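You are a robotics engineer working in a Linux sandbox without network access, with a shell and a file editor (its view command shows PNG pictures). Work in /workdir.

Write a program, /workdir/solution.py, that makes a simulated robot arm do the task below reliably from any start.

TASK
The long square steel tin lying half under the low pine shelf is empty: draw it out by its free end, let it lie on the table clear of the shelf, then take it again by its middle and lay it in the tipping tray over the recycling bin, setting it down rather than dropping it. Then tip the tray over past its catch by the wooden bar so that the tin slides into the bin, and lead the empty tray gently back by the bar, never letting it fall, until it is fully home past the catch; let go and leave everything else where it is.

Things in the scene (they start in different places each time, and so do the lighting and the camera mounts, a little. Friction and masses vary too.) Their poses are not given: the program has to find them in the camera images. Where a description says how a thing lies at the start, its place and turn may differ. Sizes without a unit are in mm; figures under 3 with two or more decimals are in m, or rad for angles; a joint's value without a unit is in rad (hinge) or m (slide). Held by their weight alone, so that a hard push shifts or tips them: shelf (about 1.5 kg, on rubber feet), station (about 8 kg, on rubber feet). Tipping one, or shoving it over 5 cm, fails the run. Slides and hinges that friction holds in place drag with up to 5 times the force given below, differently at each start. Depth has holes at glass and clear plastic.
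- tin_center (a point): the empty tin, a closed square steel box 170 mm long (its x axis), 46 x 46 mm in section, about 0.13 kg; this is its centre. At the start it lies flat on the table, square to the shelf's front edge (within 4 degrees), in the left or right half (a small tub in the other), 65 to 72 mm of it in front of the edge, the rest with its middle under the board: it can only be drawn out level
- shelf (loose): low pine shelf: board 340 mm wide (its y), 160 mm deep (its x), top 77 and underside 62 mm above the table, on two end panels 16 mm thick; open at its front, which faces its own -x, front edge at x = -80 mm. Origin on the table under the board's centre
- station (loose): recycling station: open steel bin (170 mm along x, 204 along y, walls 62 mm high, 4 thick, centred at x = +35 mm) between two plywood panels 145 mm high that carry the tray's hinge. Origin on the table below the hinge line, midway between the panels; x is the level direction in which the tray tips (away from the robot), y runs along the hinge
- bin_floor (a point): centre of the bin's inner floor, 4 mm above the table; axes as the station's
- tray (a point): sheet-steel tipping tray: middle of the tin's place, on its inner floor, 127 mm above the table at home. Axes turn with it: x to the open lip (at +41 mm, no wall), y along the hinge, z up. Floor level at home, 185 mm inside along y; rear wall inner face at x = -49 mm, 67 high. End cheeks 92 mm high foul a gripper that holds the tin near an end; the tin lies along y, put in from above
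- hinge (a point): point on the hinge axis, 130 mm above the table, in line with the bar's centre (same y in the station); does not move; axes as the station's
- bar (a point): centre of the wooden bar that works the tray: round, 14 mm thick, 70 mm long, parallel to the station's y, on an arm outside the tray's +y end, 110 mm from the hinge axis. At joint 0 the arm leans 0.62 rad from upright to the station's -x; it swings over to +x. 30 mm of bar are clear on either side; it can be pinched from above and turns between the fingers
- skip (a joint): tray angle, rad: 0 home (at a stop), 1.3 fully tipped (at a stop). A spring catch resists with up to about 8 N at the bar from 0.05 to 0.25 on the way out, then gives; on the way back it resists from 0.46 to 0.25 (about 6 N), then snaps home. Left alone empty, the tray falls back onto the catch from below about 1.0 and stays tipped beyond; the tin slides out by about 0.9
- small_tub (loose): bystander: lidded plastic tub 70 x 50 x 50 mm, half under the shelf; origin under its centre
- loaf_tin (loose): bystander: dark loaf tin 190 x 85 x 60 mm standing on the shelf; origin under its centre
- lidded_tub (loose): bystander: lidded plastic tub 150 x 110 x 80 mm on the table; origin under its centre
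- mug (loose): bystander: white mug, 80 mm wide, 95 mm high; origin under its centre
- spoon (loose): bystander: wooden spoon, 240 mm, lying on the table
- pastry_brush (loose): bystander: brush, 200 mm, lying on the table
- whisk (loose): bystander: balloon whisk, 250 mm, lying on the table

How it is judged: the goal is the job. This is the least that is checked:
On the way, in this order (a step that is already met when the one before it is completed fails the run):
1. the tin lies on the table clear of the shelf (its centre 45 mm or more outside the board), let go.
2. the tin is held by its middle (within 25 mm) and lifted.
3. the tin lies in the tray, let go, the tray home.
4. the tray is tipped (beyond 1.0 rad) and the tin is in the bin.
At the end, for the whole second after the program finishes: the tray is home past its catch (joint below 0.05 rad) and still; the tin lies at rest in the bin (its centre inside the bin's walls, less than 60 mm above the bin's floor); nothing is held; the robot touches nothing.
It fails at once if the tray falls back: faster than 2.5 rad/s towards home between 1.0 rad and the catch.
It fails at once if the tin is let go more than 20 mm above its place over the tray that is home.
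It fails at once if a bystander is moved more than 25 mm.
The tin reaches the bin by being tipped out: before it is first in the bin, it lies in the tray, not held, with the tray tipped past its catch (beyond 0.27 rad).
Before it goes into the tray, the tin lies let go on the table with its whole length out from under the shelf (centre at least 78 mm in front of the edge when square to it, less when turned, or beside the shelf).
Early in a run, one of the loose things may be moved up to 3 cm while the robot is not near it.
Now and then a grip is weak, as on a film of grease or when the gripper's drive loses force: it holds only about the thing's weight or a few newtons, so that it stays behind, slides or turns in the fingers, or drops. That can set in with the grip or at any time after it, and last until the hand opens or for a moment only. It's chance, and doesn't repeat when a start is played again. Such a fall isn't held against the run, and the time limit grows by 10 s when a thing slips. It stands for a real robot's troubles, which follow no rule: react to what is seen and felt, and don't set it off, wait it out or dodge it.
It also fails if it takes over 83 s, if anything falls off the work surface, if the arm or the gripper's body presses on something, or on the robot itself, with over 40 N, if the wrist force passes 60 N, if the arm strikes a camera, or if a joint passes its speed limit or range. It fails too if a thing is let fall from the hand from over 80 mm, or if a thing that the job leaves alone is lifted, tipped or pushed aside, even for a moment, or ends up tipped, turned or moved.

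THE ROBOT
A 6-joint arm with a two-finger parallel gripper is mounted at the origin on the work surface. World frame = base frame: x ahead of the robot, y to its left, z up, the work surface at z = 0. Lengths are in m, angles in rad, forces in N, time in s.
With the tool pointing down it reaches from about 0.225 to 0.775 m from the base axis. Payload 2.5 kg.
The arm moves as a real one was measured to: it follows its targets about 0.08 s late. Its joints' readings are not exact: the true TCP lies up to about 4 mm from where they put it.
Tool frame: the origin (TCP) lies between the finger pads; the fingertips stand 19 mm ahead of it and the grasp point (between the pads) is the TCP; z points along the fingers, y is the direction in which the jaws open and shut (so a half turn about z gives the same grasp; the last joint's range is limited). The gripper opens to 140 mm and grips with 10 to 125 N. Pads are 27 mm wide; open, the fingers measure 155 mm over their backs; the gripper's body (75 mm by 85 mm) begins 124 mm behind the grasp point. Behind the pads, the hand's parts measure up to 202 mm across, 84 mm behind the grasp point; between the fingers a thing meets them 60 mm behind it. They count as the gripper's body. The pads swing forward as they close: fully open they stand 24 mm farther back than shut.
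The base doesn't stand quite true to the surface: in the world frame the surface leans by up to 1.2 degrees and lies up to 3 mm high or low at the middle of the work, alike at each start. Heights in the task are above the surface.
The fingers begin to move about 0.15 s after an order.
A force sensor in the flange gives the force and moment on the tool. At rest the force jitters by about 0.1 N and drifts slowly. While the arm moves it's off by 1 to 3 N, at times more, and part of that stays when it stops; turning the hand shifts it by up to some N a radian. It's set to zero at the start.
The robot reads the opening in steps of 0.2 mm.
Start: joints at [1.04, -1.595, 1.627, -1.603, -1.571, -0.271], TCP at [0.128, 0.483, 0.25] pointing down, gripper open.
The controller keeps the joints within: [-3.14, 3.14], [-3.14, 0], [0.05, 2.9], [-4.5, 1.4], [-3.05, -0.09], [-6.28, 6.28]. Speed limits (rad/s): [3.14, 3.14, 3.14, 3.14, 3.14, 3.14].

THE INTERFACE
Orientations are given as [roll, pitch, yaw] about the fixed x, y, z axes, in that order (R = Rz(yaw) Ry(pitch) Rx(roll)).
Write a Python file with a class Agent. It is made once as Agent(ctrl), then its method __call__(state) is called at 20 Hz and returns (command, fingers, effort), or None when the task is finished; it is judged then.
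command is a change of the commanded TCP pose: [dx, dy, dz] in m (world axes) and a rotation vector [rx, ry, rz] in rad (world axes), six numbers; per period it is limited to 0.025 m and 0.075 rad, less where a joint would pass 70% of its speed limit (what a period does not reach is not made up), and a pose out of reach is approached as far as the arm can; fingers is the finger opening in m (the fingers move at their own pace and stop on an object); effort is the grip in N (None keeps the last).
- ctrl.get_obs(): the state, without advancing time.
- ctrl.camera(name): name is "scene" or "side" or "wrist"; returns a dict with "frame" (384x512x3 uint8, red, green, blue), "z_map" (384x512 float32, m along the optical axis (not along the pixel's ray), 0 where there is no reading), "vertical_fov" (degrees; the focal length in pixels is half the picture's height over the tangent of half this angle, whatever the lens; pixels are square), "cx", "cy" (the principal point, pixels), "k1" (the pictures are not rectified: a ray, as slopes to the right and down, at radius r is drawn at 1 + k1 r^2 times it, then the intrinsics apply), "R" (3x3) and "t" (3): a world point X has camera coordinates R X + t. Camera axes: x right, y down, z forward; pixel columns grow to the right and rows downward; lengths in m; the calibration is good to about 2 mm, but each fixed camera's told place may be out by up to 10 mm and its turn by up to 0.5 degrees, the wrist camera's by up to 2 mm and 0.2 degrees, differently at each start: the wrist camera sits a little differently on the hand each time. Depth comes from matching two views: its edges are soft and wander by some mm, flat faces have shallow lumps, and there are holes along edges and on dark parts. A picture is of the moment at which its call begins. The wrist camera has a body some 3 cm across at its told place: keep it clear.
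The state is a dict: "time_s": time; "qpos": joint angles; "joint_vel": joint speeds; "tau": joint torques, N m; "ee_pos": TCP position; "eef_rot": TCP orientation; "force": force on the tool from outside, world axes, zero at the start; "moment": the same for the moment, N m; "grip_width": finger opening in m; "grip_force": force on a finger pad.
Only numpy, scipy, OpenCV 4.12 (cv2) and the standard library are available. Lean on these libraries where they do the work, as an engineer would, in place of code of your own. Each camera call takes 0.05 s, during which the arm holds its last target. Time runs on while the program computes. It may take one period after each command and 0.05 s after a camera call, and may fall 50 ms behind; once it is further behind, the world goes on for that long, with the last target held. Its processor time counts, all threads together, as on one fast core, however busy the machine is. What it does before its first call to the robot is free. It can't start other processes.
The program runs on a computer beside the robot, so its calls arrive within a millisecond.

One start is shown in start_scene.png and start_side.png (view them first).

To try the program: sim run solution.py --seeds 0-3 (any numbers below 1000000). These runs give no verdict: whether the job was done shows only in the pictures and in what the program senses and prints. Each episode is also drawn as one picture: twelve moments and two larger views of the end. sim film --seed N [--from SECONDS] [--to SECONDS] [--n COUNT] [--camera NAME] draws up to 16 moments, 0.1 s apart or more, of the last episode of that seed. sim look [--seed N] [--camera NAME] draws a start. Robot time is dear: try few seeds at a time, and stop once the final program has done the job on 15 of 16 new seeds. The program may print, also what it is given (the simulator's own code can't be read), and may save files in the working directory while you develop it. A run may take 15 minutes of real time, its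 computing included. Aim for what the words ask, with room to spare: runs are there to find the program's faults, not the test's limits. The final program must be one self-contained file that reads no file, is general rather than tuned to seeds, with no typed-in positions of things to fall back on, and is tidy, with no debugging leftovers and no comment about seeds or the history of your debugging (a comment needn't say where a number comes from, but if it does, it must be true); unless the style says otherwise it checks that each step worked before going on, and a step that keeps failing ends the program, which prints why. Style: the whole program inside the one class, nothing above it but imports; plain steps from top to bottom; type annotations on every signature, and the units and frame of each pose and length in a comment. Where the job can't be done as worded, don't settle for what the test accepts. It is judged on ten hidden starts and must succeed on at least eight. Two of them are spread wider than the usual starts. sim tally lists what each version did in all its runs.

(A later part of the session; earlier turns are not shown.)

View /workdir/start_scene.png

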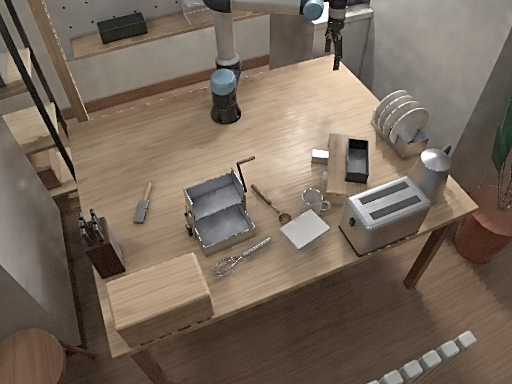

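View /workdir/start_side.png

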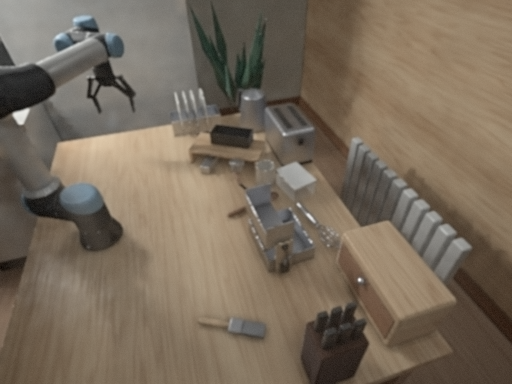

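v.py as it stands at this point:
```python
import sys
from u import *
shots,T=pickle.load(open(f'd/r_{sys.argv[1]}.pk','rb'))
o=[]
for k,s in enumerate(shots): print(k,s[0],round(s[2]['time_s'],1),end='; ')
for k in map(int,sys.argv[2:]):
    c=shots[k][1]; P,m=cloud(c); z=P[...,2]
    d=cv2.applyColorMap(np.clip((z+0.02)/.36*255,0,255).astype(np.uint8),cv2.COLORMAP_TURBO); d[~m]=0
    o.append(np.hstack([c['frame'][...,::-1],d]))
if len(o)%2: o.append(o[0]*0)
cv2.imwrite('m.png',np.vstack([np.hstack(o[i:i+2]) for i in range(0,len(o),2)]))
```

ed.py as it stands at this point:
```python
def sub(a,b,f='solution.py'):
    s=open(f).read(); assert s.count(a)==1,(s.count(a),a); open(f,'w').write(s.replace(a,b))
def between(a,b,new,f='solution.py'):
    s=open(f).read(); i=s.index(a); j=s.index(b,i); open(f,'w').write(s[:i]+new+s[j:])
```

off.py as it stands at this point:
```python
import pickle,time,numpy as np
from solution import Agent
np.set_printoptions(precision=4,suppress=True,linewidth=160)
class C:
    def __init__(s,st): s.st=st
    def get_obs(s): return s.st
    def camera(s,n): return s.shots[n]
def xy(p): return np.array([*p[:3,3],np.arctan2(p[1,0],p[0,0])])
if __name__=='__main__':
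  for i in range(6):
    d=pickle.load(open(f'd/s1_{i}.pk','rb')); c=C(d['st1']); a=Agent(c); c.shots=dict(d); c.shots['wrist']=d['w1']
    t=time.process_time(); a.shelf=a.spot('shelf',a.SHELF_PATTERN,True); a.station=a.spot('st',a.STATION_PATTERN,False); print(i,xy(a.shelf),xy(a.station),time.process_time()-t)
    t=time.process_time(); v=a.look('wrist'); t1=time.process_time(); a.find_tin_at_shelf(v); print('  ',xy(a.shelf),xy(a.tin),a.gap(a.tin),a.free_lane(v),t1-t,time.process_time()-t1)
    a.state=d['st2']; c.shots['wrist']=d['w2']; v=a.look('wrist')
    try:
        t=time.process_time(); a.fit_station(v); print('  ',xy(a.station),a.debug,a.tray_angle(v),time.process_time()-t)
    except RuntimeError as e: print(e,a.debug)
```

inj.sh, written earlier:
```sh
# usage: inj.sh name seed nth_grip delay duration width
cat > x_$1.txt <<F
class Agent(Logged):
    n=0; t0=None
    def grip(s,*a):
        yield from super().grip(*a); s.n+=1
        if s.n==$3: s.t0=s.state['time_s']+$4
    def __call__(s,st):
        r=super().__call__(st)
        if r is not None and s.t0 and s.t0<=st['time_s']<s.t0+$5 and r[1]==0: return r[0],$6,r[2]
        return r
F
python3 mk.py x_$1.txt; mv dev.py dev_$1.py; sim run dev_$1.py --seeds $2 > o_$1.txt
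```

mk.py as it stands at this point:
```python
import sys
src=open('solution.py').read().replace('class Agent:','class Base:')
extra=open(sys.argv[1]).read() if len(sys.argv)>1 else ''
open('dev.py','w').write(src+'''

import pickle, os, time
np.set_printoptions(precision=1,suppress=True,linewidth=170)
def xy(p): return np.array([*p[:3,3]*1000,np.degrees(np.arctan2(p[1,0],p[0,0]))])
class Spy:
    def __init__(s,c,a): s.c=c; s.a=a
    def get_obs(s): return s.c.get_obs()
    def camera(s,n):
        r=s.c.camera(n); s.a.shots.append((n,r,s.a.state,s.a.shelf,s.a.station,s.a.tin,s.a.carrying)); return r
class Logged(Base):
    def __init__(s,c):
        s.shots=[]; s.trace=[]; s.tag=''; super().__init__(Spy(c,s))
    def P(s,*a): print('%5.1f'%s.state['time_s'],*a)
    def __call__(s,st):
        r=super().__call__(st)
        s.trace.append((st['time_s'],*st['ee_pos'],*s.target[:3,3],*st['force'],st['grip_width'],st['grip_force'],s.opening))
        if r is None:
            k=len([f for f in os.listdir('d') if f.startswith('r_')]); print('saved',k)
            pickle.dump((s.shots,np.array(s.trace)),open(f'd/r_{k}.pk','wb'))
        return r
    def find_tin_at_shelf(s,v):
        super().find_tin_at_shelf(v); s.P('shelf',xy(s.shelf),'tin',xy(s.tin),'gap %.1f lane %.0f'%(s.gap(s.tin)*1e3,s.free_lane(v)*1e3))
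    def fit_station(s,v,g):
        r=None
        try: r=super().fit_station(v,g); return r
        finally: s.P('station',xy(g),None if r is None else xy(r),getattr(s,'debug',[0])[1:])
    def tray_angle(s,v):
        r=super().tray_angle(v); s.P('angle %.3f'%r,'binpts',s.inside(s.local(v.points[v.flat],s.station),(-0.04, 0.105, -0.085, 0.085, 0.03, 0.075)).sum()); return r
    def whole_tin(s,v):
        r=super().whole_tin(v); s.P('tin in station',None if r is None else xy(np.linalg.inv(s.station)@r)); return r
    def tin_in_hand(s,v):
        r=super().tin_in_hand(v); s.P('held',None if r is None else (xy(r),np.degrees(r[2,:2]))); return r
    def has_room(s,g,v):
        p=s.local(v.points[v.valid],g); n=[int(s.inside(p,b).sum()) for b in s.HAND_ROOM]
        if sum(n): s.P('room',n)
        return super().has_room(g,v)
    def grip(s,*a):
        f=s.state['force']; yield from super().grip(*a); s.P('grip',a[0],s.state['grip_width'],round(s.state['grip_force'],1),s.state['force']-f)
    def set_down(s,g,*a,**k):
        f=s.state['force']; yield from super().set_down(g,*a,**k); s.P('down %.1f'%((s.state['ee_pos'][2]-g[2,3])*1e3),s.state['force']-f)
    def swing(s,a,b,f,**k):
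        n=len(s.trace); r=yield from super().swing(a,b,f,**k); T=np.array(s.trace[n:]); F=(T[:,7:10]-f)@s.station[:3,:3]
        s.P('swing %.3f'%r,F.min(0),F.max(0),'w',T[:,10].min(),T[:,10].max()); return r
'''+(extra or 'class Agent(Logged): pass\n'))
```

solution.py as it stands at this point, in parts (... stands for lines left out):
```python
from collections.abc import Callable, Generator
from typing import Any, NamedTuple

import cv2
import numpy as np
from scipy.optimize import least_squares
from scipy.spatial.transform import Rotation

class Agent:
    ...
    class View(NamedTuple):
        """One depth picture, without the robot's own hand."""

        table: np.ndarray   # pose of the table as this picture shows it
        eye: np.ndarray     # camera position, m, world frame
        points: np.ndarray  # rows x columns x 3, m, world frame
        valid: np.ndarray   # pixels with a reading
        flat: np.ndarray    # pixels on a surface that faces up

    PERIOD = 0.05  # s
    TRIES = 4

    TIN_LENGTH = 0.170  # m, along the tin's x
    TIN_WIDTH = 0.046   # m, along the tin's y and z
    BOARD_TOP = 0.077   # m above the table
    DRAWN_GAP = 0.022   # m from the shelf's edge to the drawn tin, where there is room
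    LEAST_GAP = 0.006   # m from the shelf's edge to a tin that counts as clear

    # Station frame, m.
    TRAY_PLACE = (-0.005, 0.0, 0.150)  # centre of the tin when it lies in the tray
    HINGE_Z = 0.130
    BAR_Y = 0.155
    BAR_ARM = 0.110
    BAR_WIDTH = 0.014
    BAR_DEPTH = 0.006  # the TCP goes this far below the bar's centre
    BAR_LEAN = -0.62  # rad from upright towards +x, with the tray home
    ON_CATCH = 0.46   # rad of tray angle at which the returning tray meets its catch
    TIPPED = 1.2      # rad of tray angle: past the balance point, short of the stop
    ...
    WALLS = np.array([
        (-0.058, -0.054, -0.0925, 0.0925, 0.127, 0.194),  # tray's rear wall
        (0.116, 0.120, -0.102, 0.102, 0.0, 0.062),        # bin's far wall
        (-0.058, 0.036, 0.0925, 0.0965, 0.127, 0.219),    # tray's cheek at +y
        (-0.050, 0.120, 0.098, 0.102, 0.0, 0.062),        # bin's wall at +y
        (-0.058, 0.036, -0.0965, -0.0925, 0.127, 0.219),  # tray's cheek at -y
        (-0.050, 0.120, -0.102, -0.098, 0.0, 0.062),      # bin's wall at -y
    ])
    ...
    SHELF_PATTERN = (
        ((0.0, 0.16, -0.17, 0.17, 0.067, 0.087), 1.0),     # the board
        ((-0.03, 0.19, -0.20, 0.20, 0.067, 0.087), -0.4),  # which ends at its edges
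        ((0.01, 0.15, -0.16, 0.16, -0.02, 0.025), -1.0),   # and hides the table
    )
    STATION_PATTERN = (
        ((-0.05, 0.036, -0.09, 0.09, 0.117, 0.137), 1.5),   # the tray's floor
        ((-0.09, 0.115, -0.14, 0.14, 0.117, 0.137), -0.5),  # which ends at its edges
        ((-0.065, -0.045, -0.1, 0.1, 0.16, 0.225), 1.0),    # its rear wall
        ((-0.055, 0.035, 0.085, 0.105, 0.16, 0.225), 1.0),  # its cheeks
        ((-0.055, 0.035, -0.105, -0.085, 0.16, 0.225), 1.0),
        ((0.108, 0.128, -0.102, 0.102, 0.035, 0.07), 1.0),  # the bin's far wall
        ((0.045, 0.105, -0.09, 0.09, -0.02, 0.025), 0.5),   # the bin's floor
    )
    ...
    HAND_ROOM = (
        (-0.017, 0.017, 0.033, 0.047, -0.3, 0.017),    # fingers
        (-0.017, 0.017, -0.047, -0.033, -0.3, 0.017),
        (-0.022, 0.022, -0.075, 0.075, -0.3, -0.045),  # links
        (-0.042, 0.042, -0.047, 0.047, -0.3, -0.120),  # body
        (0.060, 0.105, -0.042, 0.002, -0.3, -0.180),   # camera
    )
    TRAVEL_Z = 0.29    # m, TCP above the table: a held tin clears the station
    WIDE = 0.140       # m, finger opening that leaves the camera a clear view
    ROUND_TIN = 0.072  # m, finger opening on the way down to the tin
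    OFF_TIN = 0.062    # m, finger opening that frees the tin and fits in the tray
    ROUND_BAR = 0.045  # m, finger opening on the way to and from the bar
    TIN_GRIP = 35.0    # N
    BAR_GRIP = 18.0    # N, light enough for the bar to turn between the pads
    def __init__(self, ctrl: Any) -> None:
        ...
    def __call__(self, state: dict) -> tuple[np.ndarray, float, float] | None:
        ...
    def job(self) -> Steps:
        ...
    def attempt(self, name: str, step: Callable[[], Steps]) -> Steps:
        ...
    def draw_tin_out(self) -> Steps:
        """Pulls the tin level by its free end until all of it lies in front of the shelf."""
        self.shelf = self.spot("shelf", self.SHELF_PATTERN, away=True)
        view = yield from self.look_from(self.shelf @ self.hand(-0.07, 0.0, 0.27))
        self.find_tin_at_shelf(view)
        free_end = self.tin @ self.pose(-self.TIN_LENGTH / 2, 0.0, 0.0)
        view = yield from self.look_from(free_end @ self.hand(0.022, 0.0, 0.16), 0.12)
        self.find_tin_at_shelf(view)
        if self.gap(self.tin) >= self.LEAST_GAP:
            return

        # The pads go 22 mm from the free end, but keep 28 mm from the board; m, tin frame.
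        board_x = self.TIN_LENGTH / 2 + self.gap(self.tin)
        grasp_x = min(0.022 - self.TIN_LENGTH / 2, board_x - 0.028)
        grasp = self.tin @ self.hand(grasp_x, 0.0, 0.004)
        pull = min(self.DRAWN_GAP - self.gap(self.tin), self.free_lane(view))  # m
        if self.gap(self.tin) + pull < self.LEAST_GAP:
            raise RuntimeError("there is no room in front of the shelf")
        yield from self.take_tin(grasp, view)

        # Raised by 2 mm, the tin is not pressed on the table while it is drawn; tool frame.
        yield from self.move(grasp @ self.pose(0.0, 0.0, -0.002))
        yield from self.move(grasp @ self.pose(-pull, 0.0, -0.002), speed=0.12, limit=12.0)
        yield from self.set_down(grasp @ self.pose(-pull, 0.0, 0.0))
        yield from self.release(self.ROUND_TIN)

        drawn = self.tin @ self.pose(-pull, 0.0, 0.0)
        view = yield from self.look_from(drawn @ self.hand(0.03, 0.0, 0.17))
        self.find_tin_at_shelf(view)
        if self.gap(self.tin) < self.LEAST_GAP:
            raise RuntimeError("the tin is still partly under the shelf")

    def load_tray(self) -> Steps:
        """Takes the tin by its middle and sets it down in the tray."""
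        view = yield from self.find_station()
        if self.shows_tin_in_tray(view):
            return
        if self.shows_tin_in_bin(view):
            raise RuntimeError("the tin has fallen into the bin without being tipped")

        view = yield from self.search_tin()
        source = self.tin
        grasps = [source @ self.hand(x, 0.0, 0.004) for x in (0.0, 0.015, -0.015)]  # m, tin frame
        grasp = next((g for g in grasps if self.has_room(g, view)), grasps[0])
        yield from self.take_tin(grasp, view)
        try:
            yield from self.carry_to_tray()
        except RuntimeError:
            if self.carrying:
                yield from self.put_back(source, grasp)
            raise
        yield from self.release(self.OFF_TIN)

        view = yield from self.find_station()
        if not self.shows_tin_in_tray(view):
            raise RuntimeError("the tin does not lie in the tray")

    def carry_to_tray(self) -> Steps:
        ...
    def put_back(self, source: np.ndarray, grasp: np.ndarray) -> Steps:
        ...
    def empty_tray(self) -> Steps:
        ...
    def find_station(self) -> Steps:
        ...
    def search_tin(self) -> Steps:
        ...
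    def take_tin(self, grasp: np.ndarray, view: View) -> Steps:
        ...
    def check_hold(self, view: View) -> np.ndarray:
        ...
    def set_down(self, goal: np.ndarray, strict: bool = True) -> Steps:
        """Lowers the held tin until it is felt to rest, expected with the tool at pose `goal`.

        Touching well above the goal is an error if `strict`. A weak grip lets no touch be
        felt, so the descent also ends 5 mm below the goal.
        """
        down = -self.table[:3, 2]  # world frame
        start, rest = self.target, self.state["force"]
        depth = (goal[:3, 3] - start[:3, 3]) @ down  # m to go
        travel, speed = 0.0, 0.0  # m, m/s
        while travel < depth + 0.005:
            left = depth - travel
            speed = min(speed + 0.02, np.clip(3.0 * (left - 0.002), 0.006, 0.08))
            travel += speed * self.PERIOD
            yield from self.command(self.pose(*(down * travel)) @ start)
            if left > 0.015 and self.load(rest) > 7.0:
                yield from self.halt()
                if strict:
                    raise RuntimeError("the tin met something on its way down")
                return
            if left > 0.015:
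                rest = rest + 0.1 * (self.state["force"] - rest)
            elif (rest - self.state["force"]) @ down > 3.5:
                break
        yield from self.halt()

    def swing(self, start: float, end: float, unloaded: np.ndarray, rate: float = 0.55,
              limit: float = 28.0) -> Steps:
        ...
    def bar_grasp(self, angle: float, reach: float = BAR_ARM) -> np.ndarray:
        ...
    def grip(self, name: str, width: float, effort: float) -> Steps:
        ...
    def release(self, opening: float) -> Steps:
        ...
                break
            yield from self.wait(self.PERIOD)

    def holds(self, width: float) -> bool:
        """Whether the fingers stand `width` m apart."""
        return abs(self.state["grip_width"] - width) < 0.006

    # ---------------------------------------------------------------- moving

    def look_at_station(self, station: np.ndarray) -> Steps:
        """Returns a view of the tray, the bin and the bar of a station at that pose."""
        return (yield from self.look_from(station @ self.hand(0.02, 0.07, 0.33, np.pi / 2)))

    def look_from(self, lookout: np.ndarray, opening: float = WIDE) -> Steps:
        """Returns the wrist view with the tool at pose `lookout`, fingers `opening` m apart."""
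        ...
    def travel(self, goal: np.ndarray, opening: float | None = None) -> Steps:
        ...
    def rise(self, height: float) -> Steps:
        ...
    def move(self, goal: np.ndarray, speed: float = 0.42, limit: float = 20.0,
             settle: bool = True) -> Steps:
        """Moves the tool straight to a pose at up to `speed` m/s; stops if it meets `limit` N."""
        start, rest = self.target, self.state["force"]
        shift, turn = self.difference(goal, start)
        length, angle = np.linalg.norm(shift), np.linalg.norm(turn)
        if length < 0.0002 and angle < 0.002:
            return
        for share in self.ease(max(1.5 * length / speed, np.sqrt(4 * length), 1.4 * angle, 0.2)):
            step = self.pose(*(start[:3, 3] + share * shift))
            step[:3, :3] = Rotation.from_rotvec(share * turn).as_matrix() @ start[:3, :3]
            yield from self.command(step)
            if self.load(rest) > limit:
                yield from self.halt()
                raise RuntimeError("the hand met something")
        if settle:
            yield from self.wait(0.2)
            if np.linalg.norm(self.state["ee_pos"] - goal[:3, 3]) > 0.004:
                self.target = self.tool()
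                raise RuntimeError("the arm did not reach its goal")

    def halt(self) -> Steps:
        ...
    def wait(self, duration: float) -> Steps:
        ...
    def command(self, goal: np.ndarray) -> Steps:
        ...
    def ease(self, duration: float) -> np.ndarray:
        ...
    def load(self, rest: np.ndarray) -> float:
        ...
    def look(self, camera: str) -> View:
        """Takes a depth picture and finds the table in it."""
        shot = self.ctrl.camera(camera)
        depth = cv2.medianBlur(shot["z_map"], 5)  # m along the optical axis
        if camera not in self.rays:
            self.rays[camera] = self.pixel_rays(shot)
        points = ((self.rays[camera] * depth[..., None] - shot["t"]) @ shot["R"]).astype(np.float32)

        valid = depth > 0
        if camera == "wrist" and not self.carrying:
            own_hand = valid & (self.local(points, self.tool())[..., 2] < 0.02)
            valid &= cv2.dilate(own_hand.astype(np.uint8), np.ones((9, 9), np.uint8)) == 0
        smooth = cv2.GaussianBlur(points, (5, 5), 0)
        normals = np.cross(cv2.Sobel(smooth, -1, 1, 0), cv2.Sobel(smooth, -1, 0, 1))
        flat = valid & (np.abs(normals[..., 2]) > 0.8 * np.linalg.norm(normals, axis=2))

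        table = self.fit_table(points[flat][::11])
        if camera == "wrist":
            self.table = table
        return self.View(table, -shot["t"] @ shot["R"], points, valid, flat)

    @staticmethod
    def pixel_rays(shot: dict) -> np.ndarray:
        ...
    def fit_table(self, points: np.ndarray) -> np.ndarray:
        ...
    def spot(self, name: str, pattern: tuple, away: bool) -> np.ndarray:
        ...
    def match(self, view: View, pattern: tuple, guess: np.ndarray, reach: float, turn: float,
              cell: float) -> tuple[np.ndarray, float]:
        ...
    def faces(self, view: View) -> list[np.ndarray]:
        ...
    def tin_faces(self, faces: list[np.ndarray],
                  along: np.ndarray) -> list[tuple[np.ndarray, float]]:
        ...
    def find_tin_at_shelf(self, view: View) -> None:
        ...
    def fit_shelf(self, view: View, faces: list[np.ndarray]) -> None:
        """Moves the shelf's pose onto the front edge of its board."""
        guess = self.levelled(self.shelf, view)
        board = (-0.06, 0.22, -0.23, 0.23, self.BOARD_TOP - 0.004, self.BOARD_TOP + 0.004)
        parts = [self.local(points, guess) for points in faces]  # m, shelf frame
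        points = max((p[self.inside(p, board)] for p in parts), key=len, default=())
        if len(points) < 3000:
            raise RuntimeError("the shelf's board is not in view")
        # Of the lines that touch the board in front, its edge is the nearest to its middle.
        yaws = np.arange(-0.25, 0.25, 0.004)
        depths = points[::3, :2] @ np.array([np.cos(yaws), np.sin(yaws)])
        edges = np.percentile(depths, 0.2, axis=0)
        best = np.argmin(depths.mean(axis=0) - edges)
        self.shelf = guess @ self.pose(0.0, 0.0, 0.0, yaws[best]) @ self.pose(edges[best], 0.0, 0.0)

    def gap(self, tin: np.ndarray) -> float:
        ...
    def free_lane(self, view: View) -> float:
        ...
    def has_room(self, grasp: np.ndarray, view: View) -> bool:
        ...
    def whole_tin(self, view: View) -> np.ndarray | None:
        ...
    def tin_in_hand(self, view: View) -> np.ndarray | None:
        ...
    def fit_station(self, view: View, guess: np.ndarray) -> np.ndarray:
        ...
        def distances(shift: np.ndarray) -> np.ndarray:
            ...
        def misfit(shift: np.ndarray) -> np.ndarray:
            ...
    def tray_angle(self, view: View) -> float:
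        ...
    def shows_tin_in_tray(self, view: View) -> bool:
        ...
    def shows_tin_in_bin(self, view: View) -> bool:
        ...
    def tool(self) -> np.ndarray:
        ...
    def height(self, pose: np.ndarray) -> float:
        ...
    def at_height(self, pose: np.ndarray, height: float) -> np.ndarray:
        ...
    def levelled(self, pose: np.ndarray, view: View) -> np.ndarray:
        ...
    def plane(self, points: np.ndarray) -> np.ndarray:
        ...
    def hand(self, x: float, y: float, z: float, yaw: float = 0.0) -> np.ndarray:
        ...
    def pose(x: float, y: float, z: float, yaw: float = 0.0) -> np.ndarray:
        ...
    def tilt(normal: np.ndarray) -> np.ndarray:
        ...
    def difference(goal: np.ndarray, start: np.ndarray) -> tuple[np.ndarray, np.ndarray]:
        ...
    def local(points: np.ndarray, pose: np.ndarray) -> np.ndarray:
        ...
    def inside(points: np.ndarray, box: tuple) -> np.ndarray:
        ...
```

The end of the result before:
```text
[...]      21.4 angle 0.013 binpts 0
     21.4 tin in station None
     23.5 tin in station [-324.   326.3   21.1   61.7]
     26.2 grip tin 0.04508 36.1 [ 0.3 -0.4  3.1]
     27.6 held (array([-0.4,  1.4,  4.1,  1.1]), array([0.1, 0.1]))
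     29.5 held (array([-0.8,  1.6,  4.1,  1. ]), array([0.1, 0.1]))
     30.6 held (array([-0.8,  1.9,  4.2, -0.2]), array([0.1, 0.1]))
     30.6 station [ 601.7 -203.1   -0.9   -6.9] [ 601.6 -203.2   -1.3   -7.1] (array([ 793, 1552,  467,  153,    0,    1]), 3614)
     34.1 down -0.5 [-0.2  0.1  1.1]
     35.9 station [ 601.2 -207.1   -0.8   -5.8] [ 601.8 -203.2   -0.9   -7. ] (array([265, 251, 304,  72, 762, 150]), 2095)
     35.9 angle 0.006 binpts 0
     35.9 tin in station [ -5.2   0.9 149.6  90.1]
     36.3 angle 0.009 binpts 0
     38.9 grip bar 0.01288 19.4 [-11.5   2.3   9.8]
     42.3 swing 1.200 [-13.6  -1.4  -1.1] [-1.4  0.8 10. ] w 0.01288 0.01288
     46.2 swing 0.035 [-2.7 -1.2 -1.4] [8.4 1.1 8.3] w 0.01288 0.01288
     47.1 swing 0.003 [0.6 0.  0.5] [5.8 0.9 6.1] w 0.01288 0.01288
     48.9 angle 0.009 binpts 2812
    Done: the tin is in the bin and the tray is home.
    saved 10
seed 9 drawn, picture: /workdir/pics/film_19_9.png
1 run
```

```bash
cd /workdir; python3 v.py 8 1 2 0
```

View /workdir/m.png

```text
0 scene 0.0; 1 wrist 2.6; 2 wrist 4.1; 3 scene 4.1; 4 wrist 5.7; 5 wrist 7.1; 6 scene 7.1; 7 wrist 8.6; 8 wrist 9.9; 9 scene 9.9; 10 wrist 11.4; 11 wrist 12.8;
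```

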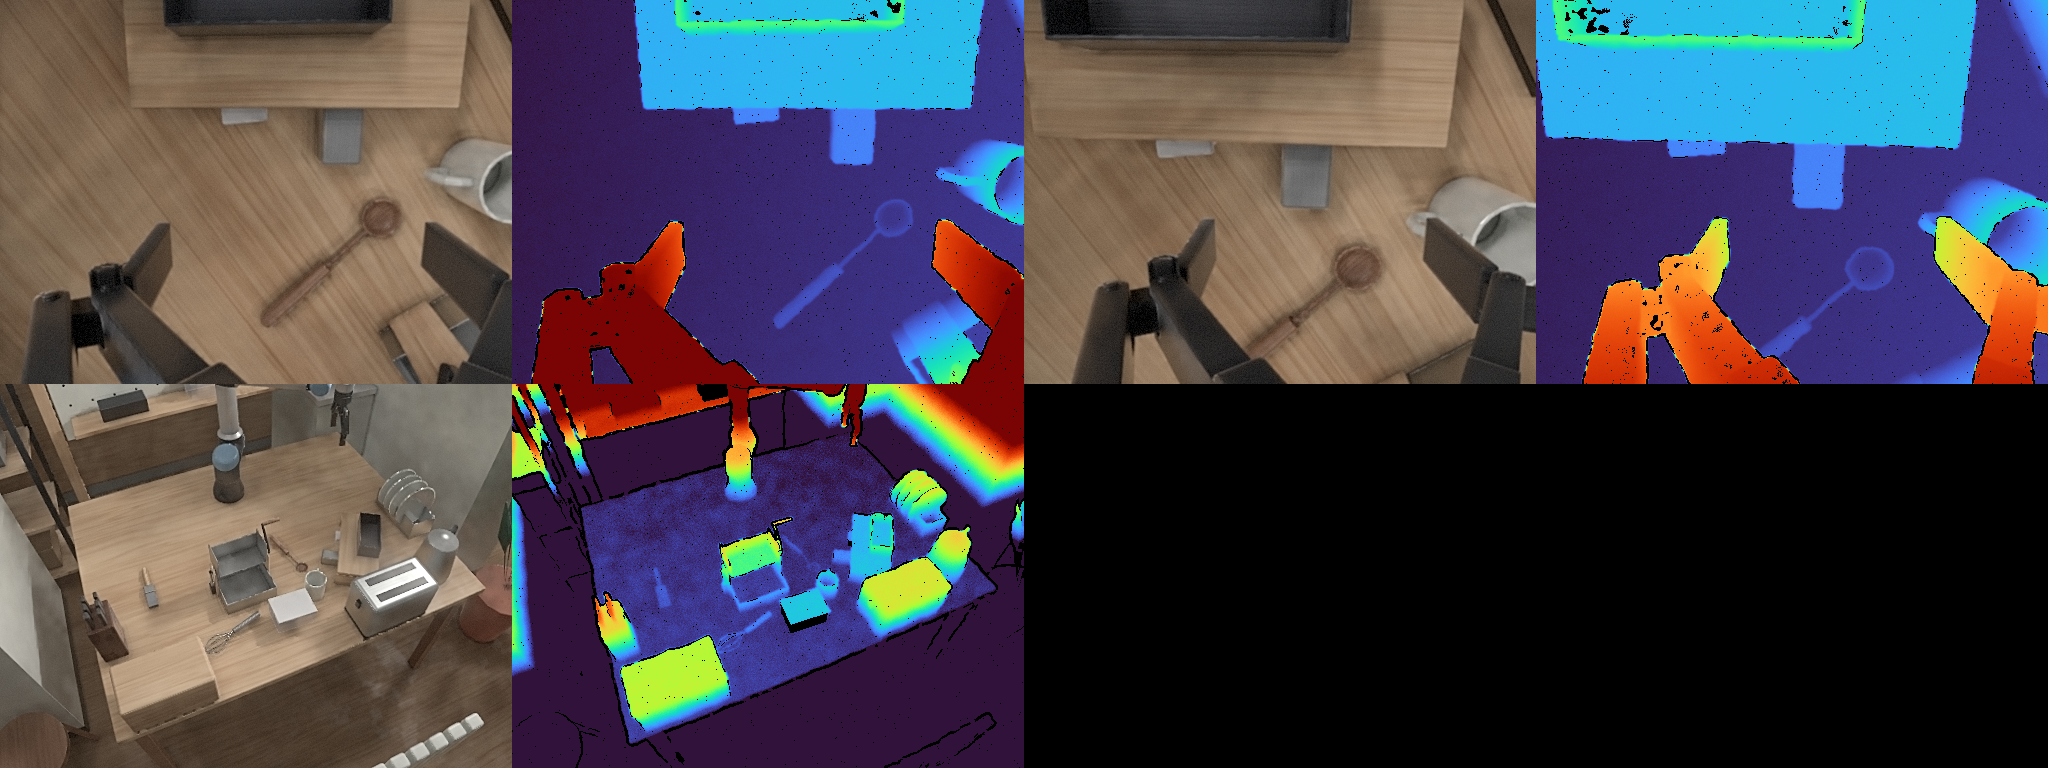

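```bash
cd /workdir; python3 - <<'E'
from ed import *
sub("from typing import","from itertools import product\nfrom typing import")
sub("        flat: np.ndarray    # pixels on a surface that faces up\n","        flat: np.ndarray    # pixels on a surface that faces up\n        solid: np.ndarray   # pixels with a reading that is not smeared across an edge\n")
sub("    DRAWN_GAP = 0.022   # m from the shelf's edge to the drawn tin, where there is room\n","")
sub("    BOARD_TOP = 0.077 ","    GRASP_Z = 0.004     # m, the TCP goes this far above the tin's centre\n    BOARD_TOP = 0.077 ")
between('        view = yield from self.look_from(self.shelf @ self.hand(-0.07','    def load_tray(','''        overview = yield from self.look_from(self.shelf @ self.hand(-0.12, 0.0, 0.35))
        self.find_tin_at_shelf(overview)
        if self.gap() >= self.LEAST_GAP + 0.004:
            return
        grasp_x = 0.022 - self.TIN_LENGTH / 2  # m, tin frame
        view = yield from self.look_from(self.tin @ self.hand(grasp_x, 0.0, 0.15), 0.12)
        self.find_tin_at_shelf(view)

        # On a tin that lies far in, the pads still keep clear of the board.
        grasp_x = min(grasp_x, self.TIN_LENGTH / 2 + self.gap() - 0.03)
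        grasp = self.hand(grasp_x, 0.0, self.GRASP_Z)  # pose of the tool, tin frame
        path = self.plan_draw([overview, view], grasp_x)
        yield from self.take_tin(self.tin @ grasp, view)

        # Raised by 2 mm, the tin is not pressed on the table while it is drawn.
        raised = self.pose(0.0, 0.0, 0.002) @ grasp  # pose of the tool, tin frame
        yield from self.move(self.tin @ raised)
        yield from self.follow([tin @ raised for tin in path], limit=12.0)
        yield from self.wait(0.15)
        yield from self.set_down(path[-1] @ grasp)
        yield from self.release(self.ROUND_TIN)

        x, y, _ = self.local(path[-1][:3, 3], self.shelf)  # m, shelf frame
        view = yield from self.look_from(self.shelf @ self.hand(x + 0.01, y, self.TRAVEL_Z))
        self.find_tin_at_shelf(view)
        if self.gap() < self.LEAST_GAP:
            raise RuntimeError("the tin is still partly under the shelf")

''')
sub("grasps = [source @ self.hand(x, 0.0, 0.004) for x in (0.0, 0.015, -0.015)]  # m, tin frame","grasps = [source @ self.hand(x, 0.0, self.GRASP_Z) for x in (0.0, 0.015, -0.015)]")
between('        start, rest = self.target, self.state["force"]\n        shift, turn = self.difference','    def halt(','''        shift, turn = self.difference(goal, self.target)
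        length, angle = np.linalg.norm(shift), np.linalg.norm(turn)
        if length < 0.0002 and angle < 0.002:
            return
        path = []
        for share in self.ease(max(1.5 * length / speed, np.sqrt(4 * length), 1.4 * angle, 0.2)):
            step = self.pose(*(self.target[:3, 3] + share * shift))
            step[:3, :3] = Rotation.from_rotvec(share * turn).as_matrix() @ self.target[:3, :3]
            path.append(step)
        yield from self.follow(path, limit)
        if settle:
            yield from self.wait(0.2)
            if np.linalg.norm(self.state["ee_pos"] - goal[:3, 3]) > 0.004:
                self.target = self.tool()
                raise RuntimeError("the arm did not reach its goal")

    def follow(self, path: list[np.ndarray], limit: float) -> Steps:
        """Takes the tool through poses, one per period; stops if it meets `limit` N."""
        rest = self.state["force"]
        for step in path:
            yield from self.command(step)
            if self.load(rest) > limit:
                yield from self.halt()
                raise RuntimeError("the hand met something")

''')
sub('''
        table = self.fit_table(points[flat][::11])''','''        jump = cv2.morphologyEx(depth, cv2.MORPH_GRADIENT, np.ones((7, 7), np.uint8))  # m
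        solid = flat | (valid & (jump < 0.025))

        table = self.fit_table(points[flat][::11])''')
sub("points, valid, flat)","points, valid, flat, solid)")
sub('''        self.shelf = guess @ self.pose(0.0, 0.0, 0.0, yaws[best]) @ self.pose(edges[best], 0.0, 0.0)
''','''        turned = self.pose(0.0, 0.0, 0.0, yaws[best])
        # The board's end nearer to the camera is in the picture, the other need not be.
        ends = np.percentile(self.local(points, turned)[:, 1], (0.2, 99.8))
        nearer = np.argmin(np.abs(ends - self.local(view.eye, guess @ turned)[1]))
        middle = ends[nearer] + (0.17, -0.17)[nearer]
        self.shelf = guess @ turned @ self.pose(edges[best], middle, 0.0)
''')
between('    def gap(','    def whole_tin(','''    def gap(self) -> float:
        """How far the tin lies in front of the shelf's edge, m; negative if it reaches under."""
        tin = np.linalg.inv(self.shelf) @ self.tin  # pose, shelf frame
        return -tin[0, 3] - (abs(tin[0, 0]) * self.TIN_LENGTH + abs(tin[0, 1]) * self.TIN_WIDTH) / 2

''')
sub('''    # ---------------------------------------------------------------- moving
''','''    # ---------------------------------------------------------------- keeping clear

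    def plan_draw(self, views: list[View], grasp_x: float) -> list[np.ndarray]:
        """Poses of the tin, one per period, on a level way out from under the shelf.

        The way is straight if there is room, and else shifts and swings aside. The tool holds
        the tin at `grasp_x` m in the tin frame. Places on the table are x + iy, m, shelf frame.
        """
        half_length, half_width = self.TIN_LENGTH / 2, self.TIN_WIDTH / 2  # m
        tin = np.linalg.inv(self.shelf) @ self.tin  # pose, shelf frame
        yaw = np.arctan2(tin[1, 0], tin[0, 0])
        rear = complex(*tin[:2, 3]) + half_length * np.exp(1j * yaw)

        # A way ends with a gap to the shelf (m), a shift of the tin's rear end (m) and a turn
        # (rad); its delay says how late along the way the tin shifts and turns.
        gap, shift, turn, delay = np.array(list(product(
            (0.022, 0.013), np.linspace(-0.06, 0.06, 7), np.linspace(-1.0, 1.0, 17), (1, 2, 4),
        ))).T[..., None]

        def ways(shares: np.ndarray) -> tuple[np.ndarray, np.ndarray]:
            """The tin's centre and its heading (rad, shelf frame), by way and by share of it."""
            pull = rear.real + gap + half_width * np.abs(np.sin(yaw + turn))  # m
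            aside = 1 - (1 - shares**(delay / 2)) if False else shares**delay
            headings = yaw + turn * aside
            ends = rear - pull * shares + 1j * shift * aside
            return ends - half_length * np.exp(1j * headings), headings

        seen, low = self.obstacles(views, tin)
        centres, headings = ways(np.linspace(0.0, 1.0, 15)[1:])
        outline = (-half_length, half_length, -half_width, half_width)
        room = self.clearance(low, outline, centres, headings)
        for x0, x1, y0, y1, _, z1 in self.HAND_ROOM:
            tall = seen[seen[:, 2] > half_width + self.GRASP_Z - z1 - 0.005]
            drawing = self.clearance(tall, (x0 + grasp_x, x1 + grasp_x, -y1, -y0), centres, headings)
            lifting = self.clearance(tall, (x0, x1, -y1, -y0), centres[:, -1:], headings[:, -1:])
            room = np.minimum(room, np.minimum(drawing, lifting))

        bother = 0.004 * np.abs(turn) + 0.03 * np.abs(shift) - 0.2 * gap  # m of room it is worth
        best = np.argmax(np.minimum(room, 0.016) - bother[:, 0])
        self.debug = (room[best], gap[best], shift[best], turn[best], delay[best])
        if room[best] < 0.003:
            raise RuntimeError("there is no room in front of the shelf")
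        centres, headings = ways(self.ease(1.7 + 1.2 * delay[best, 0] * abs(turn[best, 0])))
        return [self.shelf @ self.pose(centre.real, centre.imag, tin[2, 3], heading)
                for centre, heading in zip(centres[best], headings[best])]

    def obstacles(self, views: list[View], tin: np.ndarray) -> tuple[np.ndarray, np.ndarray]:
        """Points in the way of the hand, and those in the way of the tin, m, shelf frame.

        `tin` is the tin's pose in the shelf frame.
        """
        seen = np.concatenate([self.local(view.points[view.solid], self.levelled(self.shelf, view))
                               for view in views])
        seen = seen[seen[:, 2] > 0.005]
        seen = seen[~self.inside(self.local(seen, tin), (-0.093, 0.093, -0.031, 0.031, -0.03, 0.03))]
        low = [seen[~self.inside(seen, (-0.008, 0.17, -0.18, 0.18, 0.057, 0.3))]]

        # The board hides its end panels, and the tub in the half that the tin does not use.
        side = np.sign(tin[1, 3])
        x = np.arange(0.0, 0.16, 0.002)
        for y in (-0.17, -0.154, 0.154, 0.17, side * min(0.0, abs(tin[1, 3]) - 0.045)):
            low.append(np.column_stack([x, np.full_like(x, y), np.zeros_like(x)]))
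        return seen, np.concatenate(low)

    @staticmethod
    def clearance(points: np.ndarray, outline: tuple, centres: np.ndarray,
                  headings: np.ndarray) -> np.ndarray:
        """For each way, the least distance (m) from a moving rectangle's rim to any point.

        `outline` is (x from, x to, y from, y to), m, tin frame. The points (m), the tin's
        centres (x + iy, m) and its headings (rad) are in the shelf frame.
        """
        cell, size = 0.002, 500  # m, cells
        free = np.ones((size, size), np.uint8)
        cells = np.clip(np.round(points[:, :2] / cell).astype(int) + size // 2, 0, size - 1)
        free[cells[:, 0], cells[:, 1]] = 0
        distances = cv2.distanceTransform(free, cv2.DIST_L2, 5) * cell

        x0, x1, y0, y1 = outline
        corners = np.array([x0, x1, x1, x0]) + 1j * np.array([y0, y0, y1, y1])
        rim = np.concatenate([np.linspace(a, b, int(abs(b - a) / 0.008) + 1, endpoint=False)
                              for a, b in zip(corners, np.roll(corners, -1))])
        places = (centres[..., None] + np.exp(1j * headings)[..., None] * rim) / cell
        rows, columns = (np.round(part).astype(int) + size // 2 for part in (places.real, places.imag))
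        return distances[rows, columns].min(axis=(1, 2))

    def has_room(self, grasp: np.ndarray, view: View) -> bool:
        """Whether the hand can come down to the tool pose `grasp` without meeting anything."""
        points = self.local(view.points[view.valid], grasp)
        return sum(self.inside(points, box).sum() for box in self.HAND_ROOM) < 30

    # ---------------------------------------------------------------- moving
''')
sub("aside = 1 - (1 - shares**(delay / 2)) if False else shares**delay","aside = shares**delay")
sub("(1, 2, 4),","(0.7, 1.2, 2.5),")
sub("""'gap %.1f lane %.0f'%(s.gap(s.tin)*1e3,s.free_lane(v)*1e3))""","""'gap %.1f'%(s.gap()*1e3))
    def plan_draw(s,*a):
        try: return super().plan_draw(*a)
        finally: s.P('plan',np.hstack(s.debug)*[1e3,1e3,1e3,57.3,1])""",'mk.py')
E
cat > off3.py <<'E'
from off import *
import cv2,sys
def load(k):
    shots,T=pickle.load(open(f'd/r_{k}.pk','rb'))
    c=C(shots[0][2]); a=Agent(c); vs=[]; a.shelf=shots[1][3]
    for j in (1,2):
        n,r,st=shots[j][:3]; a.state=st; c.shots={n:r}; v=a.look(n); a.find_tin_at_shelf(v); vs.append(v)
    return a,vs
def draw(a,vs,path):
    tin=np.linalg.inv(a.shelf)@a.tin; seen,low=a.obstacles(vs,tin)
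    im=np.zeros((500,500,3),np.uint8)
    def px(p): return np.c_[250-p[:,1]*800,120-p[:,0]*800].astype(int)
    for P,col in ((seen,(90,90,90)),(low,(0,0,255))):
        q=px(P); q=q[((q>=0)&(q<500)).all(1)]; im[q[:,1],q[:,0]]=col
    for t in path[::6]+path[-1:]:
        t=np.linalg.inv(a.shelf)@t; c=np.array([t@(x,y,0,1) for x,y in((-.085,-.023),(.085,-.023),(.085,.023),(-.085,.023))]); cv2.polylines(im,[px(c)],True,(0,255,0))
    return im
if __name__=='__main__':
  o=[]
  for k in map(int,sys.argv[1:]):
    a,vs=load(k); t=time.process_time()
    try: path=a.plan_draw(vs,-.063)
    except RuntimeError as e: path=[]; print(e)
    print(k,np.hstack(a.debug),time.process_time()-t,a.local(a.tin[:3,3],a.shelf)); o.append(draw(a,vs,path))
  while len(o)%4: o.append(o[0]*0)
  cv2.imwrite('m.png',np.vstack([np.hstack(o[i:i+4]) for i in range(0,len(o),4)]))
E
OMP_NUM_THREADS=1 python3 off3.py 1 2 3 4 5 7 8 9
```

View /workdir/m.png

```text
1 [0.03  0.022 0.    0.    0.7  ] 0.15000052099999994 [0.0205 0.0654 0.023 ]
2 [0.03  0.022 0.    0.    0.7  ] 0.1280806269999999 [0.0207 0.0625 0.023 ]
3 [0.032 0.022 0.    0.    0.7  ] 0.17478764599999996 [0.0167 0.0661 0.023 ]
4 [0.032 0.022 0.    0.    0.7  ] 0.162772527 [0.0169 0.0618 0.023 ]
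5 [0.032 0.022 0.    0.    0.7  ] 0.12642275299999994 [ 0.019  -0.0616  0.023 ]
7 [0.03  0.022 0.    0.    0.7  ] 0.18350627900000038 [ 0.0179 -0.0652  0.023 ]
8 [ 0.0204  0.022   0.     -0.5     0.7   ] 0.18351920399999955 [ 0.0208 -0.0588  0.023 ]
9 [0.024 0.022 0.    0.    0.7  ] 0.17997030299999928 [ 0.0196 -0.0618  0.023 ]
```

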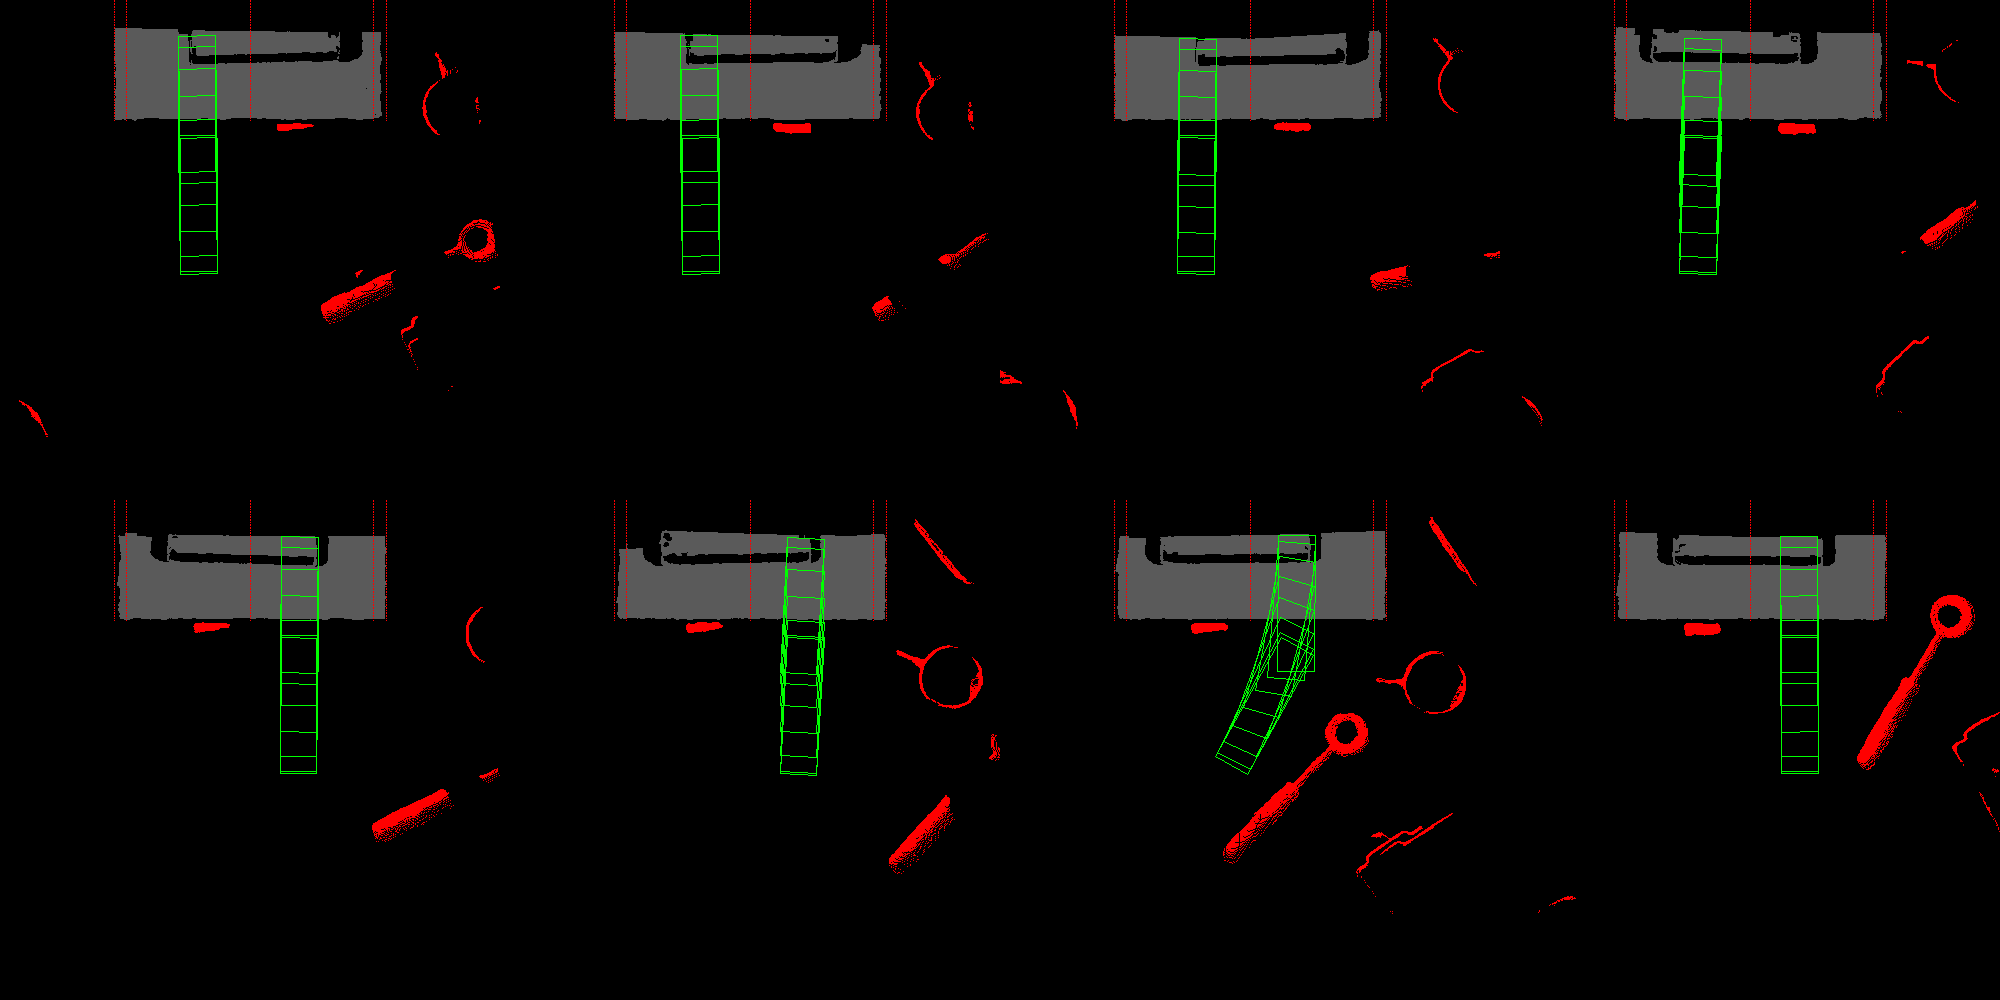

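```bash
cd /workdir; bash inj.sh a 7 2 2.2 0.15 0.055; bash inj.sh b 10 2 3.9 0.15 0.055; bash inj.sh c 11 3 0.3 9 0.04;  cat o_a.txt o_b.txt o_c.txt | cut -c1-150
```

```text
seed 7: ran (52.17 s, 1.62 s of it while the program computed)
  peaks (forces smoothed over 0.04 s; joint_speed as a share of its limit): {'wrist_N': 14.24, 'joint_speed': 0.56}
  printed:
      3.1 shelf [538.9 279.6  -9.6  56.1] tin [596.1 269.   14.4  57.4] gap -108.4
      4.9 shelf [535.8 283.5  -8.7  56.2] tin [595.4 269.2  15.4  57.3] gap -106.5
      4.9 plan [ 19.2  22.    0.  -28.6   0.7]
      7.7 grip tin 0.04508 36.5 [ 0.4 -0.   2. ]
     11.8 down -4.8 [ 0.7 -1.6 -0.4]
     14.2 shelf [538.9 279.8  -9.3  55.9] tin [491.3 183.   14.7  28.5] gap 21.0
     15.6 station [ 504.7 -162.7   -4.3    2.1] [ 504.9 -158.5   -4.4    0.2] (array([221, 263, 331,  81, 807, 152]), 2052)
     15.6 angle 0.009 binpts 0
     15.6 tin in station None
     17.6 tin in station [-13.2 340.2  24.4  28.8]
     20.3 grip tin 0.04508 36.8 [-0.2 -0.2  2.4]
     21.7 held (array([-0.3,  0.9,  3.4,  0.1]), array([ 0.1, -0.4]))
    22.9 s, trying to lay the tin in the tray: the tin has slipped from the fingers
     24.3 station [ 505.  -162.5   -4.3    1.5] [ 504.8 -158.6   -4.4    0.2] (array([282, 263, 295,  86, 837, 153]), 2116)
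     24.3 angle 0.013 binpts 0
     24.3 tin in station [-179.1  117.1   22.9  125. ]
     25.4 tin in station [-178.9  116.5   22.1  125.1]
     29.1 grip tin 0.04508 35.9 [0.4 0.3 4.4]
     30.5 held (array([2.4, 1.2, 3.7, 0.1]), array([-0. ,  0.4]))
     31.6 held (array([2. , 0.9, 3.8, 0.1]), array([-0. ,  0.4]))
     32.7 held (array([2.1, 0.8, 3.8, 0.1]), array([-0. ,  0.3]))
     32.7 station [ 504.8 -158.6   -4.4    0.2] [ 504.8 -157.8   -4.9    0.5] (array([ 756, 1557,  565,  127,    0,   57]), 3684)
     36.1 down 0.6 [-0.6 -0.4  1.2]
     37.9 station [ 504.9 -161.8   -4.3    1.8] [ 504.9 -158.5   -4.4    0.1] (array([281, 253, 301,  76, 771, 151]), 2081)
     37.9 angle 0.005 binpts 0
     37.9 tin in station [ -5.5  -0.9 150.2  90.5]
     38.3 angle 0.006 binpts 0
     40.9 grip bar 0.01288 19.6 [-6.9  0.6  6. ]
     44.4 swing 1.200 [-14.3  -0.6  -0.5] [-0.9  1.4  8.1] w 0.01288 0.01288
     48.3 swing 0.035 [-1.7 -1.3 -3.2] [8.7 1.6 8.3] w 0.01288 0.01288
     49.0 swing 0.014 [0.2 0.5 0.9] [5.2 1.7 6.5] w 0.01288 0.01288
     50.8 angle 0.008 binpts 2793
    Done: the tin is in the bin and the tray is home.
    saved 11
seed 7 drawn, picture: /workdir/pics/film_20_7.png
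1 run
seed 10: ran (39.09 s, 0.64 s of it while the program computed)
  peaks (forces smoothed over 0.04 s; joint_speed as a share of its limit): {'wrist_N': 7.61, 'joint_speed': 0.36}
  printed:
      2.6 shelf [530.3 272.1  -9.3  68. ] tin [474.7 315.9  12.4  67.6] gap -104.7
      4.3 shelf [529.9 273.9  -9.2  67.6] tin [476.  315.4  12.5  66.2] gap -103.3
      4.3 plan [29.6 22.   0.   0.   0.7]
      6.9 grip tin 0.04508 36.8 [0.7 0.2 2. ]
      9.9 down -0.8 [-0.2  0.8  2. ]
     12.1 shelf [530.4 272.6  -9.5  68.2] tin [427.  198.6  13.3  66.9] gap 21.9
     13.8 station [ 503.4 -241.9   -3.6   -5.6] [ 504.5 -237.6   -3.6   -8.1] (array([263, 237, 339,  77, 752, 158]), 2024)
     13.8 angle 0.007 binpts 0
     13.8 tin in station None
     15.7 tin in station [-138.3  420.3   22.6   74.4]
     18.4 grip tin 0.04508 36.1 [0.2 0.3 2.8]
     19.8 held (array([ 0.1, -0.3,  4.1,  0.2]), array([ 0.1, -0.3]))
     22.0 held (array([-0.3, -0.3,  4.1,  0.2]), array([ 0.1, -0.3]))
    22.7 s, trying to lay the tin in the tray: the tin has slipped from the fingers
     24.0 station [ 504.  -241.5   -3.6   -6.8] [ 504.4 -237.4   -3.6   -8. ] (array([279, 261, 292,  67, 843, 152]), 2113)
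     24.0 angle 0.008 binpts 0
     24.0 tin in station None
     24.9 tin in station None
     26.0 tin in station None
     27.7 tin in station None
    27.7 s, trying to lay the tin in the tray: the tin is not to be seen lying flat
     29.0 station [ 504.  -241.4   -3.5   -6.7] [ 504.4 -237.4   -3.6   -7.9] (array([274, 259, 299,  70, 829, 155]), 2117)
     29.0 angle 0.008 binpts 0
     29.0 tin in station None
     29.9 tin in station None
     31.0 tin in station None
     32.7 tin in station None
    32.7 s, trying to lay the tin in the tray: the tin is not to be seen lying flat
     34.0 station [ 503.9 -241.4   -3.6   -6.7] [ 504.3 -237.5   -3.6   -7.9] (array([295, 256, 298,  74, 833, 158]), 2093)
     34.0 angle 0.010 binpts 0
     34.0 tin in station None
     35.0 tin in station None
     36.1 tin in station None
     37.7 tin in station None
    37.7 s, trying to lay the tin in the tray: the tin is not to be seen lying flat
    Stopped: could not lay the tin in the tray in 4 tries.
    saved 12
seed 10 drawn, picture: /workdir/pics/film_21_10.png
1 run
seed 11: ran (56.95 s, 0.55 s of it while the program computed)
  peaks (forces smoothed over 0.04 s; joint_speed as a share of its limit): {'wrist_N': 25.72, 'joint_speed': 0.35}
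  printed:
      2.3 shelf [426.4 266.7 -13.2  64.3] tin [381.3 305.8   8.4  64.6] gap -100.6
      4.0 shelf [426.1 268.  -11.8  64.5] tin [381.4 307.    9.7  64.5] gap -100.7
      4.0 plan [34.  22.   0.   0.   0.7]
      6.7 grip tin 0.04531 35.3 [0.  0.1 3.6]
      9.6 down -0.8 [0.3 0.1 2.6]
     11.8 shelf [427.  266.5 -12.6  65. ] tin [330.3 194.   10.1  66.4] gap 21.2
     14.0 station [ 516.8 -321.6   -4.3  -10.7] [ 518.8 -314.2   -4.4  -11.2] (array([237, 265, 253,  81, 819, 145]), 2003)
     14.0 angle 0.005 binpts 0
     14.0 tin in station None
     16.4 tin in station [-284.5  460.4   23.4   76.6]
     19.0 grip tin 0.04508 35.7 [ 0.3 -0.2  3.4]
     20.4 held (array([1.4, 2. , 3.1, 0.1]), array([ 0.2, -0.1]))
     22.9 held (array([1.1, 2.2, 3.1, 0. ]), array([ 0.1, -0. ]))
     23.9 held (array([1. , 1.9, 3.2, 0.5]), array([ 0.1, -0.1]))
     23.9 station [ 518.8 -314.2   -4.4  -11.2] [ 519.2 -313.2   -4.6  -10.8] (array([ 762, 1535,  546,  150,    0,   61]), 3787)
     27.2 down 0.8 [ 0.6 -0.4  1.3]
     29.0 station [ 518.4 -317.1   -4.2  -12. ] [ 518.7 -314.3   -4.3  -11.2] (array([271, 248, 296,  81, 751, 149]), 2063)
     29.0 angle 0.010 binpts 0
     29.0 tin in station [ -4.9   0.5 150.3  90.8]
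     29.4 angle 0.005 binpts 0
     32.0 grip bar 0.01288 19.7 [-9.9  3.3 10. ]
     35.5 swing 1.200 [-20.2  -1.3  -1.6] [ 0.   3.4 18.7] w 0.01288 0.04002
     39.5 swing 0.035 [-0.8 -1.6 -1. ] [6.1 1.1 6.2] w 0.04002 0.04002
     41.1 swing -0.035 [-0.5 -0.4 -0.4] [0.2 0.4 0.5] w 0.04002 0.04002
     42.8 angle 0.006 binpts 3319
    42.8 s, trying to tip the tray and lead it home: the tray did not follow the hand all the way over
     42.8 angle 0.007 binpts 3293
     45.5 grip bar 0.01288 19.8 [-9.9  3.   9.7]
     48.9 swing 1.200 [-13.   -0.8  -1.3] [-1.4  1.5  9.9] w 0.01288 0.01288
     52.9 swing 0.035 [-2.1 -1.1 -0.9] [7.4 1.8 7.5] w 0.01288 0.01288
     53.8 swing -0.003 [ 0.2 -0.4  0.8] [5.6 0.9 6.6] w 0.01288 0.01288
     55.6 angle 0.005 binpts 3318
    Done: the tin is in the bin and the tray is home.
    saved 13
seed 11 drawn, picture: /workdir/pics/film_22_11.png
1 run
```

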